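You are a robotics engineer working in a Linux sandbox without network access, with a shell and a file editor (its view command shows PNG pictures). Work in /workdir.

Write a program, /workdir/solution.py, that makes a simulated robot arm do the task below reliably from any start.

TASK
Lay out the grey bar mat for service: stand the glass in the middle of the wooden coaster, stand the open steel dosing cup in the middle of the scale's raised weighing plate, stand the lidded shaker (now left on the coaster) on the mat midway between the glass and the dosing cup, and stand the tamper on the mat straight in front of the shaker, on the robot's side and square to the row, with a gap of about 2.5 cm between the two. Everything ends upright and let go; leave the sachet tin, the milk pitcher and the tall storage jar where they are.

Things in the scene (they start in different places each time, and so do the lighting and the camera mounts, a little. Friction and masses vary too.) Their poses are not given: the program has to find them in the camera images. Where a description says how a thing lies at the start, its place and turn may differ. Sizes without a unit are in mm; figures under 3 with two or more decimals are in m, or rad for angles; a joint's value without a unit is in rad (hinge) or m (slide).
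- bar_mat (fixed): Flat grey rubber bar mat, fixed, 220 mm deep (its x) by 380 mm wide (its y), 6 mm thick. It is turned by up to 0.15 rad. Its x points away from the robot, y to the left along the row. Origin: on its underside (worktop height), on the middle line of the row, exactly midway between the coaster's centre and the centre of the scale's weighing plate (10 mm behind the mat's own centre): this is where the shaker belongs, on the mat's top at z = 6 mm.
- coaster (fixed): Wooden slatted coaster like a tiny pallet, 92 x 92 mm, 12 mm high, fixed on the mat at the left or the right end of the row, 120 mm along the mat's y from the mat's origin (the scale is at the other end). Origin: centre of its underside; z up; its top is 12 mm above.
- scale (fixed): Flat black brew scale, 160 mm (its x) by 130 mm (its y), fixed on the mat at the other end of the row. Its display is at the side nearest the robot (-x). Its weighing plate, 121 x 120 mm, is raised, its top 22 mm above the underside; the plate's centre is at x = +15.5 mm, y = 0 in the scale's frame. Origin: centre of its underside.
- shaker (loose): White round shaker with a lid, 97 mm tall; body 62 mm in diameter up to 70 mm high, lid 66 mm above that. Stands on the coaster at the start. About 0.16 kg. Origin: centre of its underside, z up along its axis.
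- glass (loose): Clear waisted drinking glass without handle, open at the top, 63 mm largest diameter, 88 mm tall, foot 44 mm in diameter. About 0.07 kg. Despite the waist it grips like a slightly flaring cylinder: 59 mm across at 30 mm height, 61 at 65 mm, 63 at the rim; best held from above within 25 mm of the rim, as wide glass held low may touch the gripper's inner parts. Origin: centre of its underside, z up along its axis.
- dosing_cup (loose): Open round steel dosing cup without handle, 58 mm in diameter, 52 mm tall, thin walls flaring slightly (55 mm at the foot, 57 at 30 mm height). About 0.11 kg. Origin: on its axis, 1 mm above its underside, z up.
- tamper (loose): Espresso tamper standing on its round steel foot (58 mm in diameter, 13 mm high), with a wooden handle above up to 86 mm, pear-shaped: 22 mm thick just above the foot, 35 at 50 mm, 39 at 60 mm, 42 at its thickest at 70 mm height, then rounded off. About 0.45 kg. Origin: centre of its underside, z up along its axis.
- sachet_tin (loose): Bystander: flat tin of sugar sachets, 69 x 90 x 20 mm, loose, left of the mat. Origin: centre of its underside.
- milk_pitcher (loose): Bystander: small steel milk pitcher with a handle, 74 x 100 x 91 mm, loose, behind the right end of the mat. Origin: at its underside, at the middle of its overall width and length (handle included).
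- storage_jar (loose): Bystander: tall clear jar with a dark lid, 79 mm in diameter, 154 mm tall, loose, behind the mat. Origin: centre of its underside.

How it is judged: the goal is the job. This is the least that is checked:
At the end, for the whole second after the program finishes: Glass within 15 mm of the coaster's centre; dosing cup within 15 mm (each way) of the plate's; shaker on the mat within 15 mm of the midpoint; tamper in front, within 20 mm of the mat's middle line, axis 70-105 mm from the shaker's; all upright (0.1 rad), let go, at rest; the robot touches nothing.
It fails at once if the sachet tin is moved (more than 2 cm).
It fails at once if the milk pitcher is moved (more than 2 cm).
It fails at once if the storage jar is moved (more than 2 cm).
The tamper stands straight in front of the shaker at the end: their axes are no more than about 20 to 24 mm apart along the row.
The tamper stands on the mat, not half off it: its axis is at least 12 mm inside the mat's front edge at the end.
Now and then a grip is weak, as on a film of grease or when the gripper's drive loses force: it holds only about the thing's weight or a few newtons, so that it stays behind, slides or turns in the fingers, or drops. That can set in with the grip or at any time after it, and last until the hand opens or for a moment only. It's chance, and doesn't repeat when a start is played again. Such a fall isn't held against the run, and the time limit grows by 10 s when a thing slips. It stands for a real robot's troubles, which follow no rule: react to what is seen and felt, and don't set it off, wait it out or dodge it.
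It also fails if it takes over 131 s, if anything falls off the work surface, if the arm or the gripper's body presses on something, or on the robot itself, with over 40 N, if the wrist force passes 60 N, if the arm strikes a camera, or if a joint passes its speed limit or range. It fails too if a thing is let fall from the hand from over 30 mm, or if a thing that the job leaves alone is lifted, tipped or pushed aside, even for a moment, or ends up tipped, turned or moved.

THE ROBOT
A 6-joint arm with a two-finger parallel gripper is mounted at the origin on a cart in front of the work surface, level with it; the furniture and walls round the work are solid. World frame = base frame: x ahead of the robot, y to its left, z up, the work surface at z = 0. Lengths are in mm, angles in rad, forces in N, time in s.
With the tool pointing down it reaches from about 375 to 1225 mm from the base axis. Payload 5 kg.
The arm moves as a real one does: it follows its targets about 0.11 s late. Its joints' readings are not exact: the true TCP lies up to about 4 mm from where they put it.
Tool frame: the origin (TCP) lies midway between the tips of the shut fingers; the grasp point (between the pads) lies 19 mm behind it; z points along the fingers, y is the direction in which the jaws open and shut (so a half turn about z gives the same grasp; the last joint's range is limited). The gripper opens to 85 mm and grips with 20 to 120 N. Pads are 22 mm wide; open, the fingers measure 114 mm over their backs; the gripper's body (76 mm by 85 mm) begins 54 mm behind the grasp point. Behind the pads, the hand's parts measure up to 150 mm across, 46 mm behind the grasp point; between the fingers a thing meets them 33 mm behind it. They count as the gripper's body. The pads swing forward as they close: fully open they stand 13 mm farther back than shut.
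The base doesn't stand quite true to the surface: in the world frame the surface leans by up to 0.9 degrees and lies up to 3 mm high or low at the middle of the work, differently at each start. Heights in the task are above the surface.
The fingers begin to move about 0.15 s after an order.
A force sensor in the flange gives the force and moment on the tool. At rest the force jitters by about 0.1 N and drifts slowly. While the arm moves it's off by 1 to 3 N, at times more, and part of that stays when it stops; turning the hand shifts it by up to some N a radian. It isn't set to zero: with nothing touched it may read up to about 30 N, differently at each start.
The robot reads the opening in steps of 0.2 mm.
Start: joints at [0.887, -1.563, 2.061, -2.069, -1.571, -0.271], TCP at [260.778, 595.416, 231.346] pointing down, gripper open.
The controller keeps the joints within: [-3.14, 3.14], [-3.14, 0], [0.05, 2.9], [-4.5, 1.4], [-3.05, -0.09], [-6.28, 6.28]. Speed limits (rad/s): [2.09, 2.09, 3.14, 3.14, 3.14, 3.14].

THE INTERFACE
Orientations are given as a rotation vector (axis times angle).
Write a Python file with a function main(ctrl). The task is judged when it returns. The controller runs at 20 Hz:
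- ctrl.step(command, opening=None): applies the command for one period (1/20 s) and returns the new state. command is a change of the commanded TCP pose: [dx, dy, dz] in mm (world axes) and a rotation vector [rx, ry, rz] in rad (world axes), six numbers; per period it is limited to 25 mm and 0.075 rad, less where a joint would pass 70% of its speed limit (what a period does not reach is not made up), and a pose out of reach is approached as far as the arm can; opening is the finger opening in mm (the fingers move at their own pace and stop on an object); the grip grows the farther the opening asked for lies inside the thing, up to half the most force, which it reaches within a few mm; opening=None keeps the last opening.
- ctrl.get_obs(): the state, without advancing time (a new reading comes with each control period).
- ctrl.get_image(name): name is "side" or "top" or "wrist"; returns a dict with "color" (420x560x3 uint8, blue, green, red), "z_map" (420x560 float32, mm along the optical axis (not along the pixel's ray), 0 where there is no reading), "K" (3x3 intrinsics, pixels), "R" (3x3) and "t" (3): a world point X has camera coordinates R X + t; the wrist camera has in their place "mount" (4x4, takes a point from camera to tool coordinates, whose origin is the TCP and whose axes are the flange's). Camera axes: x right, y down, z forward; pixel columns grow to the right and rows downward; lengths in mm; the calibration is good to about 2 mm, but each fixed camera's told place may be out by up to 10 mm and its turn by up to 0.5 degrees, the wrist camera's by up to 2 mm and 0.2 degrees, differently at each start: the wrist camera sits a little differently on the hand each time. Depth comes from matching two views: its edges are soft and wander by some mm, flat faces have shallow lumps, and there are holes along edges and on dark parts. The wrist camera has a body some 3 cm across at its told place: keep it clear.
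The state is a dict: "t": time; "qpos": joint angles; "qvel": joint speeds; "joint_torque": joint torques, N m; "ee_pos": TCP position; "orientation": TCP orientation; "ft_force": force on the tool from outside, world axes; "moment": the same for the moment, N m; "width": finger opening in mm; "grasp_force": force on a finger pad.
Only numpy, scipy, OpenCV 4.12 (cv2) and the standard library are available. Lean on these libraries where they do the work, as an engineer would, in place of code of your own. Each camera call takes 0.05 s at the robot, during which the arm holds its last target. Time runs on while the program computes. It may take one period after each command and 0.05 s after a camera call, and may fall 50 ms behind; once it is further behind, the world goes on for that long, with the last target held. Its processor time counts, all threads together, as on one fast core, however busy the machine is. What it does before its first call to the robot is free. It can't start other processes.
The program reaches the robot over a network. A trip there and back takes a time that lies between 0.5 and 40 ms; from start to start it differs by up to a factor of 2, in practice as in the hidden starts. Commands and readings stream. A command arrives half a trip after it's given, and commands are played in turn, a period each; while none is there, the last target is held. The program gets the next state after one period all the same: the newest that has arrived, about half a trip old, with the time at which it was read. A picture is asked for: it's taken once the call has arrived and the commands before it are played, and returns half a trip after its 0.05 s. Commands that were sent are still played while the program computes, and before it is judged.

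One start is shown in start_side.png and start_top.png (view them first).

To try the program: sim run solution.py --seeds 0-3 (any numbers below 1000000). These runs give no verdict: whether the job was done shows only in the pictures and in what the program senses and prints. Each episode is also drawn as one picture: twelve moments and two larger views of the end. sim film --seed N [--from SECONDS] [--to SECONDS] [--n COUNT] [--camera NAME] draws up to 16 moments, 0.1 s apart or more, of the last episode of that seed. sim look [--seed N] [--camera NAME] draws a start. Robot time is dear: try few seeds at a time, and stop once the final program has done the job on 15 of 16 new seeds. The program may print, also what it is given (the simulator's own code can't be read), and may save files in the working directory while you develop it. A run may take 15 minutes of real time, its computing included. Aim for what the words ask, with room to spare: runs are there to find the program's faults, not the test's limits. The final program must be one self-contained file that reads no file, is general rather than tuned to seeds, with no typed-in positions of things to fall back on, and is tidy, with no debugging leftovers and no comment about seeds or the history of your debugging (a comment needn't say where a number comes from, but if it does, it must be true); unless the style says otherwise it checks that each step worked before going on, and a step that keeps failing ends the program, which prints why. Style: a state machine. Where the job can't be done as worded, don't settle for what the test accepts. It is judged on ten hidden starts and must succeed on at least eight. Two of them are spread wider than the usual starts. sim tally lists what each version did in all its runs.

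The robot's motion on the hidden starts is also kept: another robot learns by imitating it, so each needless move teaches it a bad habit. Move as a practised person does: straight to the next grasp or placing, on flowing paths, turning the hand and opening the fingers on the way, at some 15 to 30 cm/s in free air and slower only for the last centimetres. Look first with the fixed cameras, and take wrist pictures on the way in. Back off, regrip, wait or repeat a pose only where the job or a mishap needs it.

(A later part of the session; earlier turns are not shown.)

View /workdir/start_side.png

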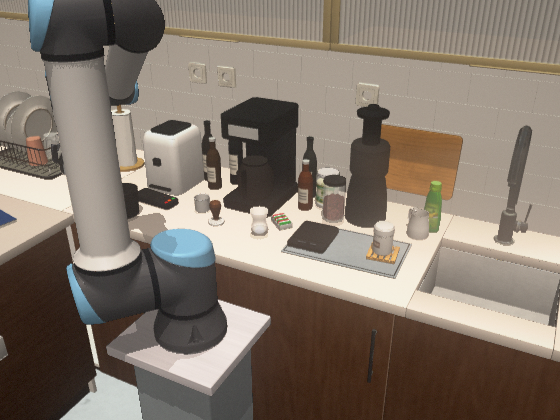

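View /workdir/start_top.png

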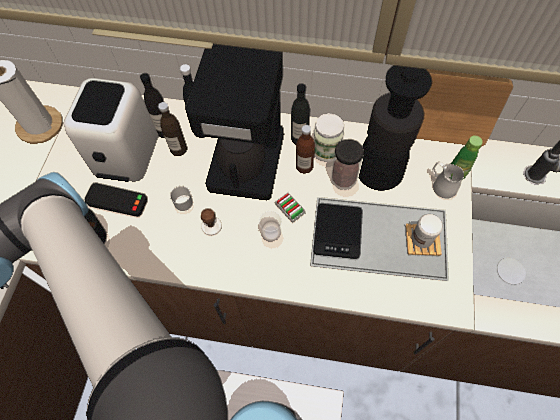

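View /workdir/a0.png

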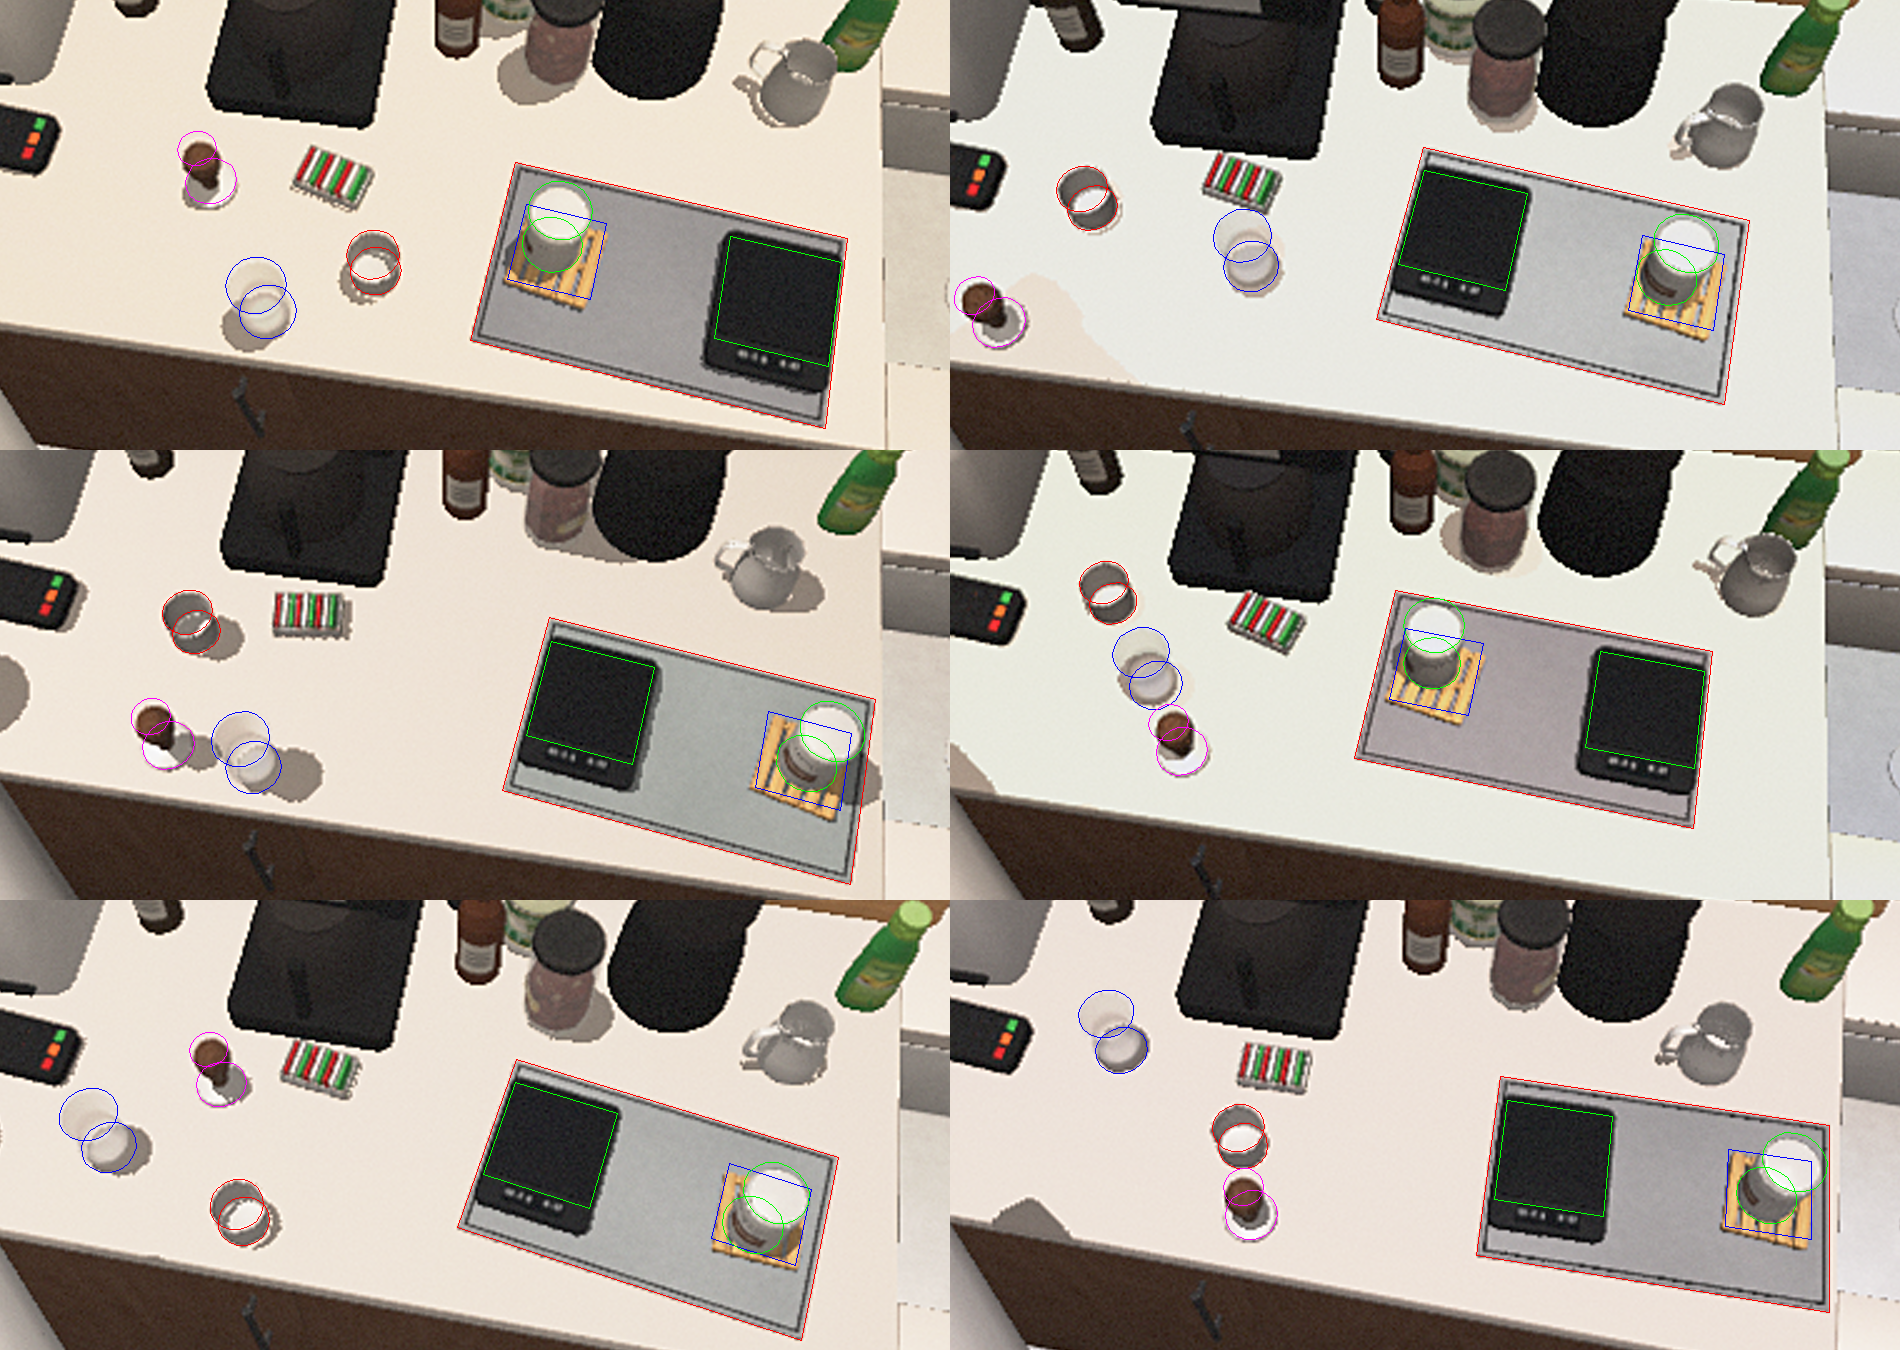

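```bash
cd /workdir; cat > tail.py <<'E'

_main=main
def main(ctrl):
    import pickle,traceback
    rec={'log':[],'pics':[]}
    class P:
        def get_obs(s): return ctrl.get_obs()
        def step(s,c,opening=None):
            o=ctrl.step(c,opening);rec['log'].append((c,opening,o));return o
        def get_image(s,n):
            a=ctrl.get_obs();im=ctrl.get_image(n);rec['pics'].append((n,a,im,ctrl.get_obs()));return im
    try: _main(P())
    except Exception: print(traceback.format_exc())
    k=int(abs(rec['pics'][0][2]['t'][0])*1000);print('rec',k)
    pickle.dump(rec,open('d/r_%d.pkl'%k,'wb'))
E
cat > go.sh <<'E'
cat solution.py tail.py > dbg.py; sim run dbg.py --seeds $1
E
sh go.sh 0-1
```

```text
seed 0: ran (30.33 s, 0.61 s of it while the program computed)
  peaks (forces smoothed over 0.04 s; joint_speed as a share of its limit): {'wrist_N': 27.3, 'joint_speed': 0.6}
  printed:
      0.0 s     choose dosing cup [417.39 227.68  14.     3.14   0.  ] room 28
      1.9 s     seen, change [-5.1 -2.4  6.1] mat [ 533.2 -213.4] -0.155 [False False]
      3.1 s     grip 56.2 62 N route top 85 end [551.7  -94.81  47.38   3.14   0.  ]
      3.5 s     held [-0.1  0.5 14.9] [ 0.002 -0.006 -1.   ] share 0.99 top -0.6
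      3.5 s     slid 0.9180921056613758 mat [ 533.2 -213.4] -0.155 [False False]
      4.2 s     held [ 0.   0.3 14.9] [-0.001  0.002 -1.   ] share 0.98 top 0.3
      4.2 s     slid -0.035842415393361624 mat [ 536.1 -213.8] -0.155 [ True False]
      4.7 s     held [-0.2  0.4 14.8] [ 0.005 -0.003 -1.   ] share 0.98 top 0.3
      4.7 s     slid -0.11334555591600869 mat [ 537.2 -214. ] -0.145 [ True False]
      5.3 s     touch at 0.2 [-5.6  4.4 23.6]
      5.6 s     choose shaker [ 500.27 -322.68   72.88    3.14    0.  ] room 28
      6.1 s  the dosing cup stands 0.3 mm from its place
      6.7 s     seen, change [ 0.7 -1.2 -1. ] mat [ 536.4 -212.4] -0.145 [ True  True]
      8.0 s     grip 62.4 63 N route top 110 end [ 536.4  -212.36   60.07    3.14    0.  ]
      8.3 s     held [ 1.  -4.6 55.4] [-0.01   0.065 -0.998] share 1.00 top -2.7
      8.3 s     slid 3.603272224267648 mat [ 536.  -211.3] -0.145 [ True  True]
      8.7 s     held [ 0.9 -4.7 55.4] [-0.008  0.068 -0.998] share 1.00 top 0.5
      8.7 s     slid -0.022131547971775228 mat [ 536.5 -211.4] -0.150 [ True  True]
      9.3 s     touch at 1.4 [ 0.2 -1.1  7.7]
      9.6 s     choose glass [471.27 397.32  46.02   3.14   0.  ] room 28
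     10.1 s  the shaker stands 2.6 mm from its place
     12.1 s     seen, change [-0.5  2.3  4.2] mat [ 536.5 -211.4] -0.150 [ True  True]
     13.5 s     grip 60.6 64 N route top 173 end [ 518.61 -330.02   66.27    3.14    0.  ]
     13.9 s     held [ 1.1  1.3 42.4] [-0.01  -0.012 -1.   ] share 0.98 top -0.0
     13.9 s     slid -1.470426432623973 mat [ 536.5 -211.4] -0.150 [ True  True]
     14.6 s     held [ 1.   1.4 42.6] [-0.007 -0.013 -1.   ] share 0.97 top -1.6
     14.6 s     slid 0.2934479659054138 mat [ 537.3 -206.4] -0.150 [ True  True]
     15.4 s     held [ 1.1  1.3 42.9] [-0.011 -0.012 -1.   ] share 0.97 top -1.1
     15.4 s     slid 0.28739325915586555 mat [ 538.3 -206.6] -0.150 [ True  True]
     16.1 s     held [ 1.2  0.8 42.4] [-0.014 -0.004 -1.   ] share 0.97 top -1.2
     16.1 s     slid -0.5723252918017178 mat [ 536.9 -212.4] -0.145 [ True  True]
     16.5 s     held [ 1.1  1.3 42.6] [-0.011 -0.011 -1.   ] share 0.97 top -1.6
     16.5 s     slid 0.286747541731483 mat [ 536.4 -212.4] -0.150 [ True  True]
     17.3 s     touch at 1.3 [-0.8  3.1 18.3]
     17.6 s     choose tamper [571.27 292.32  44.66   3.14   0.  ] room 28
     18.1 s  the glass stands 1.3 mm from its place
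     20.2 s     seen, change [1.  2.6 3.6] mat [ 537.2 -206.9] -0.150 [ True  True]
     21.5 s     grip 38.9 59 N route top 111 end [ 453.14 -194.23   52.78    3.14    0.  ]
     21.7 s     early contact [  1.4  -0.4 -11.9]
     22.0 s     choose tamper [571.82 294.84  48.3    3.14   0.  ] room 28
     22.1 s     seen, change [-0.8 -0.2  1. ] mat [ 537.2 -206.9] -0.150 [ True  True]
     22.5 s  the tamper stands 502.6 mm from its place
     23.4 s     grip 38.9 59 N route top 112 end [ 453.3  -194.01   53.46    3.14    0.  ]
     23.6 s     early contact [  2.    0.3 -11.8]
     23.9 s     choose tamper [570.37 294.29  49.31   3.14   0.  ] room 28
     24.0 s     seen, change [-0.8  0.   0.1] mat [ 537.2 -206.9] -0.150 [ True  True]
     24.4 s  the tamper stands 502.0 mm from its place
     25.4 s     grip 38.9 59 N route top 112 end [ 453.27 -194.06   53.48    3.14    0.  ]
     25.8 s     held [-1.2  0.4 43. ] [ 0.017 -0.    -1.   ] share 0.98 top 0.2
     25.8 s     slid 0.21479466021168636 mat [ 537.2 -206.9] -0.150 [ True  True]
     26.6 s     held [-1.3  0.4 42.9] [ 0.018 -0.003 -1.   ] share 0.98 top 0.4
     26.6 s     slid -0.07362071210107483 mat [ 536.5 -211.4] -0.150 [ True  True]
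     27.6 s     held [-1.1  0.3 42.9] [ 0.015 -0.005 -1.   ] share 0.98 top 0.4
     27.6 s     slid 0.04816592869562826 mat [ 537.  -211.4] -0.145 [ True  True]
     28.0 s     early contact [ 0.7 -2.  -5.1]
     29.0 s  the tamper stands 11.0 mm from its place
     29.0 s  the mat is laid out
    rec 47480
seed 1: ran (9.34 s, 0.2 s of it while the program computed)
  peaks (forces smoothed over 0.04 s; joint_speed as a share of its limit): {'wrist_N': 37.16, 'joint_speed': 0.53}
  printed:
      0.0 s     choose dosing cup [463.76  88.92  14.     3.14   0.  ] room 28
      2.3 s     seen, change [  4.1 -13.5   4.9] mat [ 501.  -240.8] -0.105 [False False]
      3.6 s     grip 56.2 62 N route top 87 end [ 488.42 -360.12   49.04    3.14    0.  ]
      3.9 s     held [-1.9 -2.2 15.9] [-0.008  0.005 -1.   ] share 0.98 top -2.0
      3.9 s     slid 1.886618004154052 mat [ 501.2 -239.3] -0.105 [False  True]
      4.7 s     held [-2.  -2.2 16. ] [-0.003  0.003 -1.   ] share 0.99 top -0.1
      4.7 s     slid 0.10814042599734928 mat [ 507.1 -240. ] -0.110 [ True  True]
      5.6 s     held [-2.  -2.1 16. ] [-0.006  0.    -1.   ] share 0.98 top -0.1
      5.6 s     slid 0.04193642428144306 mat [ 507.1 -240. ] -0.105 [ True  True]
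      6.3 s     touch at -0.2 [-4.1  5.1 29.6]
      6.6 s     choose shaker [ 520.86 -114.6    72.08    3.14    0.  ] room 28
    stopped: search
    rec 35126
seed 0 drawn, picture: /workdir/pics/film_10_0.png
seed 1 drawn, picture: /workdir/pics/film_10_1.png
2 run
```

```bash
cd /workdir; cat > lg.py <<'E'
import pickle,sys,numpy as np
r=pickle.load(open('d/r_%s.pkl'%sys.argv[1],'rb'));t0,t1=map(float,sys.argv[2:4])
np.set_printoptions(suppress=True,precision=1,linewidth=200)
f0=r['log'][0][2]['ft_force']
for c,op,o in r['log']:
    if t0<=o['t']<=t1:print('%.2f'%o['t'],np.array(c[:3]),op,o['ee_pos'],o['ft_force']-f0,'w %.1f g %.1f'%(o['width'],o['grasp_force']))
E
python3 lg.py 35126 5.7 9.4; python3 lg.py 47480 7.3 9.7;  python3 lg.py 47480 20.9 21.9
```

View /workdir/pics/film_10_0.png

```text
5.72 [ 0.8 -1.9 -6.1] None [ 487.9 -345.8   79.1] [-0.7  5.3 -1.1] w 56.2 g 63.7
5.77 [ 0.1 -0.1 -4.8] None [ 490.4 -351.7   74.3] [ 0.2  5.1 -0.5] w 56.2 g 63.7
5.82 [ 0.   0.  -3.8] None [ 491.7 -355.    68.9] [-0.3  5.4 -1.5] w 56.2 g 63.7
5.87 [ 0.  0. -3.] None [ 492.2 -356.4   63.8] [ 0.   5.8 -1.2] w 56.2 g 63.7
5.92 [ 0.  0. -2.] None [ 492.3 -356.8   59.5] [-0.9  6.7 -1.4] w 56.2 g 63.7
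5.97 [ 0.   0.  -1.7] None [ 492.4 -356.9   56.2] [-1.4  6.2 -1.3] w 56.2 g 63.7
6.02 [ 0.  0. -1.] None [ 492.4 -357.    53.6] [-0.3  6.7 -1.3] w 56.2 g 63.7
6.07 [ 0.  0. -1.] None [ 492.4 -357.    51.7] [ 0.4  6.1 -0.5] w 56.2 g 63.7
6.12 [ 0.  0. -1.] None [ 492.4 -357.    50.3] [-0.3  6.6 -0.9] w 56.2 g 63.7
6.17 [ 0.  0. -1.] None [ 492.5 -357.    49.2] [-0.6  6.  -0.7] w 56.2 g 63.7
6.22 [ 0.  0. -1.] None [ 492.5 -357.1   48.1] [-0.8  6.7 -0.2] w 56.2 g 63.7
6.27 [ 0.  0. -1.] None [ 492.9 -357.5   47.6] [-4.5 11.7 28.3] w 56.2 g 66.1
6.32 [ 0.3 -0.3  2.8] None [ 493.4 -358.2   47.5] [-6.5 14.1 43.1] w 56.2 g 67.3
6.37 [0. 0. 0.] 82 [ 493.7 -358.5   47.7] [-1.6  8.4 20.5] w 56.2 g 65.3
6.42 [0. 0. 0.] 82 [ 493.4 -358.2   47.9] [0.1 5.8 4.8] w 56.2 g 64.0
6.47 [0. 0. 0.] 82 [ 493.2 -357.9   47.9] [0.1 6.  3. ] w 56.2 g 63.9
6.52 [0. 0. 0.] 82 [ 493.  -357.7   47.8] [-0.4  6.3  0.3] w 59.7 g 0.0
6.57 [0. 0. 0.] 82 [ 492.9 -357.5   47.7] [0.  6.8 0.1] w 66.8 g 0.0
6.62 [0.  0.  1.8] None [ 492.9 -357.5   47.7] [0.1 6.5 0. ] w 73.7 g 0.0
6.67 [ 0.  -0.  -1.8] None [ 492.8 -357.4   48. ] [-0.4  6.6  0.5] w 80.4 g 0.0
6.72 [-0.1  0.1  0.3] None [ 492.9 -357.5   48.4] [-0.3  6.2  0.9] w 81.9 g 0.0
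6.77 [0.  0.  2.1] 85.0 [ 492.9 -357.5   48.2] [-0.2  6.2  0.3] w 81.9 g 0.0
6.82 [0.  0.  2.2] 85.0 [ 492.7 -357.4   48.4] [-0.2  6.8 -0.9] w 81.9 g 0.0
6.87 [0.  0.  5.5] 85.0 [ 492.7 -357.3   49.7] [ 0.3  6.9 -0.6] w 81.9 g 0.0
6.92 [0.  0.  7.5] 85.0 [ 492.6 -357.3   52.2] [-0.8  6.8 -1.5] w 84.6 g 0.0
6.97 [0.  0.  9.8] 85.0 [ 492.6 -357.2   56.7] [-0.7  6.8 -0.8] w 85.0 g 0.0
7.02 [ 0.   0.  11.5] 85.0 [ 492.6 -357.2   63.3] [-0.3  5.8 -1.8] w 85.0 g 0.0
7.07 [ 0.   0.  10.4] 85.0 [ 492.6 -357.2   72.1] [-0.3  5.5 -1. ] w 85.0 g 0.0
7.12 [0.  0.  8.2] 85.0 [ 492.7 -357.4   82.2] [-1.3  7.9  0.6] w 85.0 g 0.0
7.17 [0.  0.  6.5] 85.0 [ 492.9 -357.5   92.2] [-0.8  7.5 -0.1] w 85.0 g 0.0
7.22 [0. 0. 5.] 85.0 [ 493.  -357.6  101.1] [0.1 6.7 0.1] w 85.0 g 0.0
7.27 [0.  0.  3.9] 85.0 [ 493.  -357.7  108.4] [-0.3  5.3  0.5] w 85.0 g 0.0
7.32 [0.  0.  3.2] 85.0 [ 493.  -357.7  114.1] [-0.7  5.7  0.8] w 85.0 g 0.0
7.37 [0.  0.  1.4] 85.0 [ 493.  -357.6  118.7] [-0.8  5.9  1.2] w 85.0 g 0.0
7.42 [0.  0.  1.4] 85.0 [ 493.  -357.6  122. ] [-0.8  6.2  0.3] w 85.0 g 0.0
7.47 [0.  0.  1.4] 85.0 [ 492.9 -357.6  124.3] [-0.4  6.1  0.4] w 85.0 g 0.0
7.52 [0. 0. 0.] None [ 492.9 -357.5  126. ] [-0.8  6.4  0.5] w 85.0 g 0.0
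7.57 [0. 0. 0.] None [ 492.9 -357.5  127.2] [-0.7  6.3  0.3] w 85.0 g 0.0
7.62 [0. 0. 0.] None [ 492.9 -357.5  127.7] [-0.5  6.6 -0.3] w 85.0 g 0.0
7.67 [0. 0. 0.] None [ 492.9 -357.5  127.9] [ 0.   6.  -0.2] w 85.0 g 0.0
7.72 [0. 0. 0.] None [ 492.8 -357.5  128. ] [0.1 6.3 0. ] w 85.0 g 0.0
7.77 [0. 0. 0.] None [ 492.8 -357.4  128. ] [ 0.1  6.3 -0. ] w 85.0 g 0.0
7.82 [0. 0. 0.] None [ 492.8 -357.4  128. ] [0.1 6.3 0.2] w 85.0 g 0.0
7.87 [0. 0. 0.] None [ 492.8 -357.4  128. ] [0.1 6.3 0.1] w 85.0 g 0.0
7.92 [0. 0. 0.] None [ 492.8 -357.4  128. ] [ 0.   6.2 -0.1] w 85.0 g 0.0
7.97 [0. 0. 0.] None [ 492.8 -357.4  128. ] [ 0.3  6.2 -0. ] w 85.0 g 0.0
7.31 [ 0.   0.  -5.3] 85.0 [ 501.  -323.9   98.8] [-6.5 -6.6 -0.5] w 85.0 g 0.0
7.36 [ 0.   0.  -4.1] 85.0 [ 500.9 -323.8   91.6] [-6.5 -6.6 -0. ] w 85.0 g 0.0
7.41 [ 0.   0.  -3.2] 85.0 [ 500.9 -323.8   85.9] [-7.1 -6.2 -0.2] w 85.0 g 0.0
7.46 [ 0.   0.  -2.2] 85.0 [ 500.8 -323.8   81.3] [-6.8 -6.1 -0.2] w 85.0 g 0.0
7.51 [ 0.   0.  -1.2] 85.0 [ 500.8 -323.8   77.8] [-6.8 -5.9 -0.3] w 85.0 g 0.0
7.56 [ 0.   0.  -1.2] 85.0 [ 500.8 -323.7   75.3] [-6.4 -6.1 -0. ] w 85.0 g 0.0
7.61 [0. 0. 0.] 58.0 [ 500.9 -323.8   73.6] [-6.6 -6.5 -0.3] w 85.0 g 0.0
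7.66 [0. 0. 0.] None [ 500.9 -323.8   72.5] [-6.5 -6.4 -0.1] w 85.0 g 0.0
7.71 [0. 0. 0.] None [ 500.9 -323.8   72.1] [-6.6 -6.2  0. ] w 85.0 g 0.0
7.76 [0. 0. 0.] None [ 500.9 -323.8   71.9] [-6.4 -6.2  0. ] w 80.6 g 0.0
7.81 [0. 0. 0.] None [ 500.9 -323.8   71.9] [-6.3 -6.3 -0. ] w 73.9 g 0.0
7.86 [0. 0. 0.] None [ 501.  -323.9   71.9] [-6.4 -6.3  0.3] w 67.0 g 0.0
7.91 [0. 0. 0.] None [ 501.4 -324.4   72.5] [-5.6 -5.7 12.3] w 62.4 g 62.9
7.96 [0. 0. 0.] None [ 501.5 -324.4   72.6] [-7.1 -6.1 11.3] w 62.4 g 62.8
8.01 [0.  0.  1.7] None [ 501.4 -324.4   72.6] [-6.7 -6.4 10. ] w 62.4 g 62.7
8.06 [0.  0.  2.5] None [ 501.3 -324.2   72.9] [-6.1 -6.3 -2.2] w 62.2 g 65.4
8.11 [0.  0.  5.1] None [ 500.9 -323.8   73.9] [-6.4 -6.3 -2.4] w 62.2 g 63.3
8.16 [0.  0.  7.2] None [ 500.7 -323.6   76.4] [-7.  -6.8 -3.2] w 62.2 g 59.1
8.21 [0.3 1.1 7.6] None [ 500.7 -323.5   81. ] [-8.1 -6.4 -2.1] w 62.2 g 59.3
8.26 [2.1 6.6 7.7] None [ 500.9 -323.2   87.2] [-6.5 -8.4 -2.6] w 62.2 g 59.3
8.37 [ 3.8 12.   4.9] None [ 503.  -318.2  100.4] [-7.4 -9.6 -1. ] w 62.2 g 59.3
8.42 [ 3.6 11.5  1.4] None [ 504.5 -313.5  103.9] [-8.3 -9.8 -1. ] w 62.2 g 59.3
8.47 [ 4.  12.9  0.2] None [ 507.2 -305.1  107. ] [-7.9 -9.  -0.9] w 62.2 g 59.3
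8.52 [ 4.  13.1 -0.7] None [ 510.6 -294.5  108.9] [-8.  -7.6 -0.5] w 62.2 g 59.3
8.57 [ 4.  13.1 -1.3] None [ 514.3 -282.4  109.5] [-6.1 -8.1 -1.7] w 62.2 g 59.3
8.62 [ 5.8 19.1 -3.9] None [ 518.2 -269.6  109.2] [ -7.4 -10.   -1.3] w 62.2 g 59.3
8.72 [ 5.  16.2 -6.2] None [ 526.3 -242.   105.4] [-6.7 -6.2 -0.5] w 62.2 g 59.3
8.78 [ 2.3  6.9 -5.5] None [ 529.4 -232.7  103. ] [-4.8 -7.6  0.2] w 62.2 g 59.3
8.82 [ 1.2  3.7 -6.2] None [ 532.5 -222.8   98.7] [-6.2 -4.9 -2.2] w 62.2 g 59.3
8.88 [ 0.3  1.  -5.8] None [ 534.8 -215.1   93.4] [-6.5 -4.8 -2.1] w 62.2 g 59.3
8.93 [ 0.   0.  -4.6] None [ 536.3 -210.4   87.8] [-6.7 -5.5 -0.6] w 62.2 g 59.3
8.97 [ 0.   0.  -3.7] None [ 536.9 -208.    82.3] [-6.3 -7.  -0.8] w 62.2 g 59.3
9.03 [ 0.   0.  -2.9] None [ 537.2 -207.    77.5] [-7.  -6.9 -1.3] w 62.2 g 59.3
9.07 [ 0.   0.  -1.9] None [ 537.2 -206.6   73.6] [-6.9 -7.2 -1.3] w 62.2 g 59.3
9.12 [ 0.   0.  -1.7] None [ 537.3 -206.5   70.6] [-6.6 -6.6 -1. ] w 62.2 g 59.3
9.18 [ 0.  0. -1.] None [ 537.3 -206.5   68.2] [-6.6 -6.6 -1.1] w 62.2 g 59.3
9.22 [ 0.  0. -1.] None [ 537.3 -206.5   66.5] [-7.3 -7.  -1.4] w 62.2 g 59.3
9.28 [ 0.  0. -1.] None [ 537.3 -206.5   65.2] [-6.8 -6.5 -0.3] w 62.2 g 59.3
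9.32 [ 0.  0. -1.] None [ 537.6 -206.8   64.4] [-6.4 -7.9  6.6] w 62.4 g 57.2
9.38 [ 0.1 -0.1  2.4] None [ 537.8 -206.9   63.6] [-6.  -7.9  5.5] w 62.4 g 56.8
9.43 [0. 0. 0.] 85.0 [ 537.7 -206.9   63.5] [-6.6 -7.1  0.4] w 62.4 g 56.4
9.47 [0. 0. 0.] 85.0 [ 537.5 -206.8   63.8] [-6.5 -6.8 -1.2] w 62.4 g 56.2
9.53 [0. 0. 0.] 85.0 [ 537.5 -206.7   64.1] [-6.4 -6.7 -1.6] w 62.4 g 56.2
9.57 [0. 0. 0.] 85.0 [ 537.5 -206.7   64.2] [-6.6 -6.7  0.1] w 67.0 g 0.0
9.62 [0. 0. 0.] 85.0 [ 537.6 -206.8   64.3] [-6.4 -6.8  0.2] w 73.9 g 0.0
9.68 [0.  0.  1.8] None [ 537.6 -206.8   64.4] [-6.7 -7.3 -0.2] w 80.6 g 0.0
20.91 [ 0.   0.  -3.2] 66 [572.1 294.9  62.2] [-6.9 -7.  -1.4] w 65.9 g 0.0
20.96 [ 0.   0.  -2.2] 66 [572.1 294.9  57.7] [-6.1 -7.   0.4] w 65.9 g 0.0
21.01 [ 0.   0.  -1.2] 66 [572.1 294.9  54.2] [-7.2 -6.2 -0.3] w 65.9 g 0.0
21.06 [ 0.   0.  -1.2] 66 [572.1 294.9  51.7] [-7.1 -7.2 -0.1] w 65.9 g 0.0
21.11 [0. 0. 0.] 34.0 [572.1 294.9  50. ] [-6.3 -6.6  0.5] w 65.9 g 0.0
21.16 [0. 0. 0.] None [572.1 294.9  48.9] [-6.6 -6.7  0.2] w 65.9 g 0.0
21.21 [0. 0. 0.] None [572.1 294.9  48.5] [-6.9 -6.6  0.8] w 65.9 g 0.0
21.26 [0. 0. 0.] None [572.2 294.9  48.3] [-6.6 -6.6  0.7] w 61.3 g 0.0
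21.31 [0. 0. 0.] None [572.2 294.9  48.3] [-7.1 -6.4  0.6] w 54.2 g 0.0
21.36 [0. 0. 0.] None [572.2 294.9  48.3] [-6.9 -6.4  0.9] w 46.6 g 0.0
21.41 [0. 0. 0.] None [572.3 294.9  48.3] [-14.2  -9.   25.6] w 39.5 g 49.8
21.46 [0. 0. 0.] None [572.6 295.   48.7] [-9.9 -6.7  8.5] w 38.9 g 59.1
21.51 [0. 0. 0.] None [572.6 295.   48.7] [-9.4 -6.8  8.1] w 38.9 g 59.1
21.56 [0.  0.  1.8] None [572.6 295.   48.7] [-8.6 -6.7  6.3] w 38.9 g 59.3
21.61 [0.  0.  2.7] None [572.3 294.9  48.9] [-6.8 -6.  -5.6] w 38.9 g 60.7
21.66 [0.  0.  5.4] None [571.9 294.8  50.1] [-7.  -5.7 -6.4] w 38.9 g 60.7
21.71 [-0.4 -0.1 -8.2] None [571.7 294.8  52.6] [-8.  -7.1 -3.8] w 38.9 g 60.7
21.76 [0. 0. 0.] 66 [572.2 295.   53.6] [-5.4 -5.4 -1.7] w 38.9 g 60.8
21.81 [0. 0. 0.] 66 [572.  294.9  51.8] [-6.3 -6.3 -5.1] w 38.9 g 60.7
21.86 [0. 0. 0.] 66 [571.6 294.8  50.5] [-6.8 -7.1 -4.6] w 38.9 g 60.7
```

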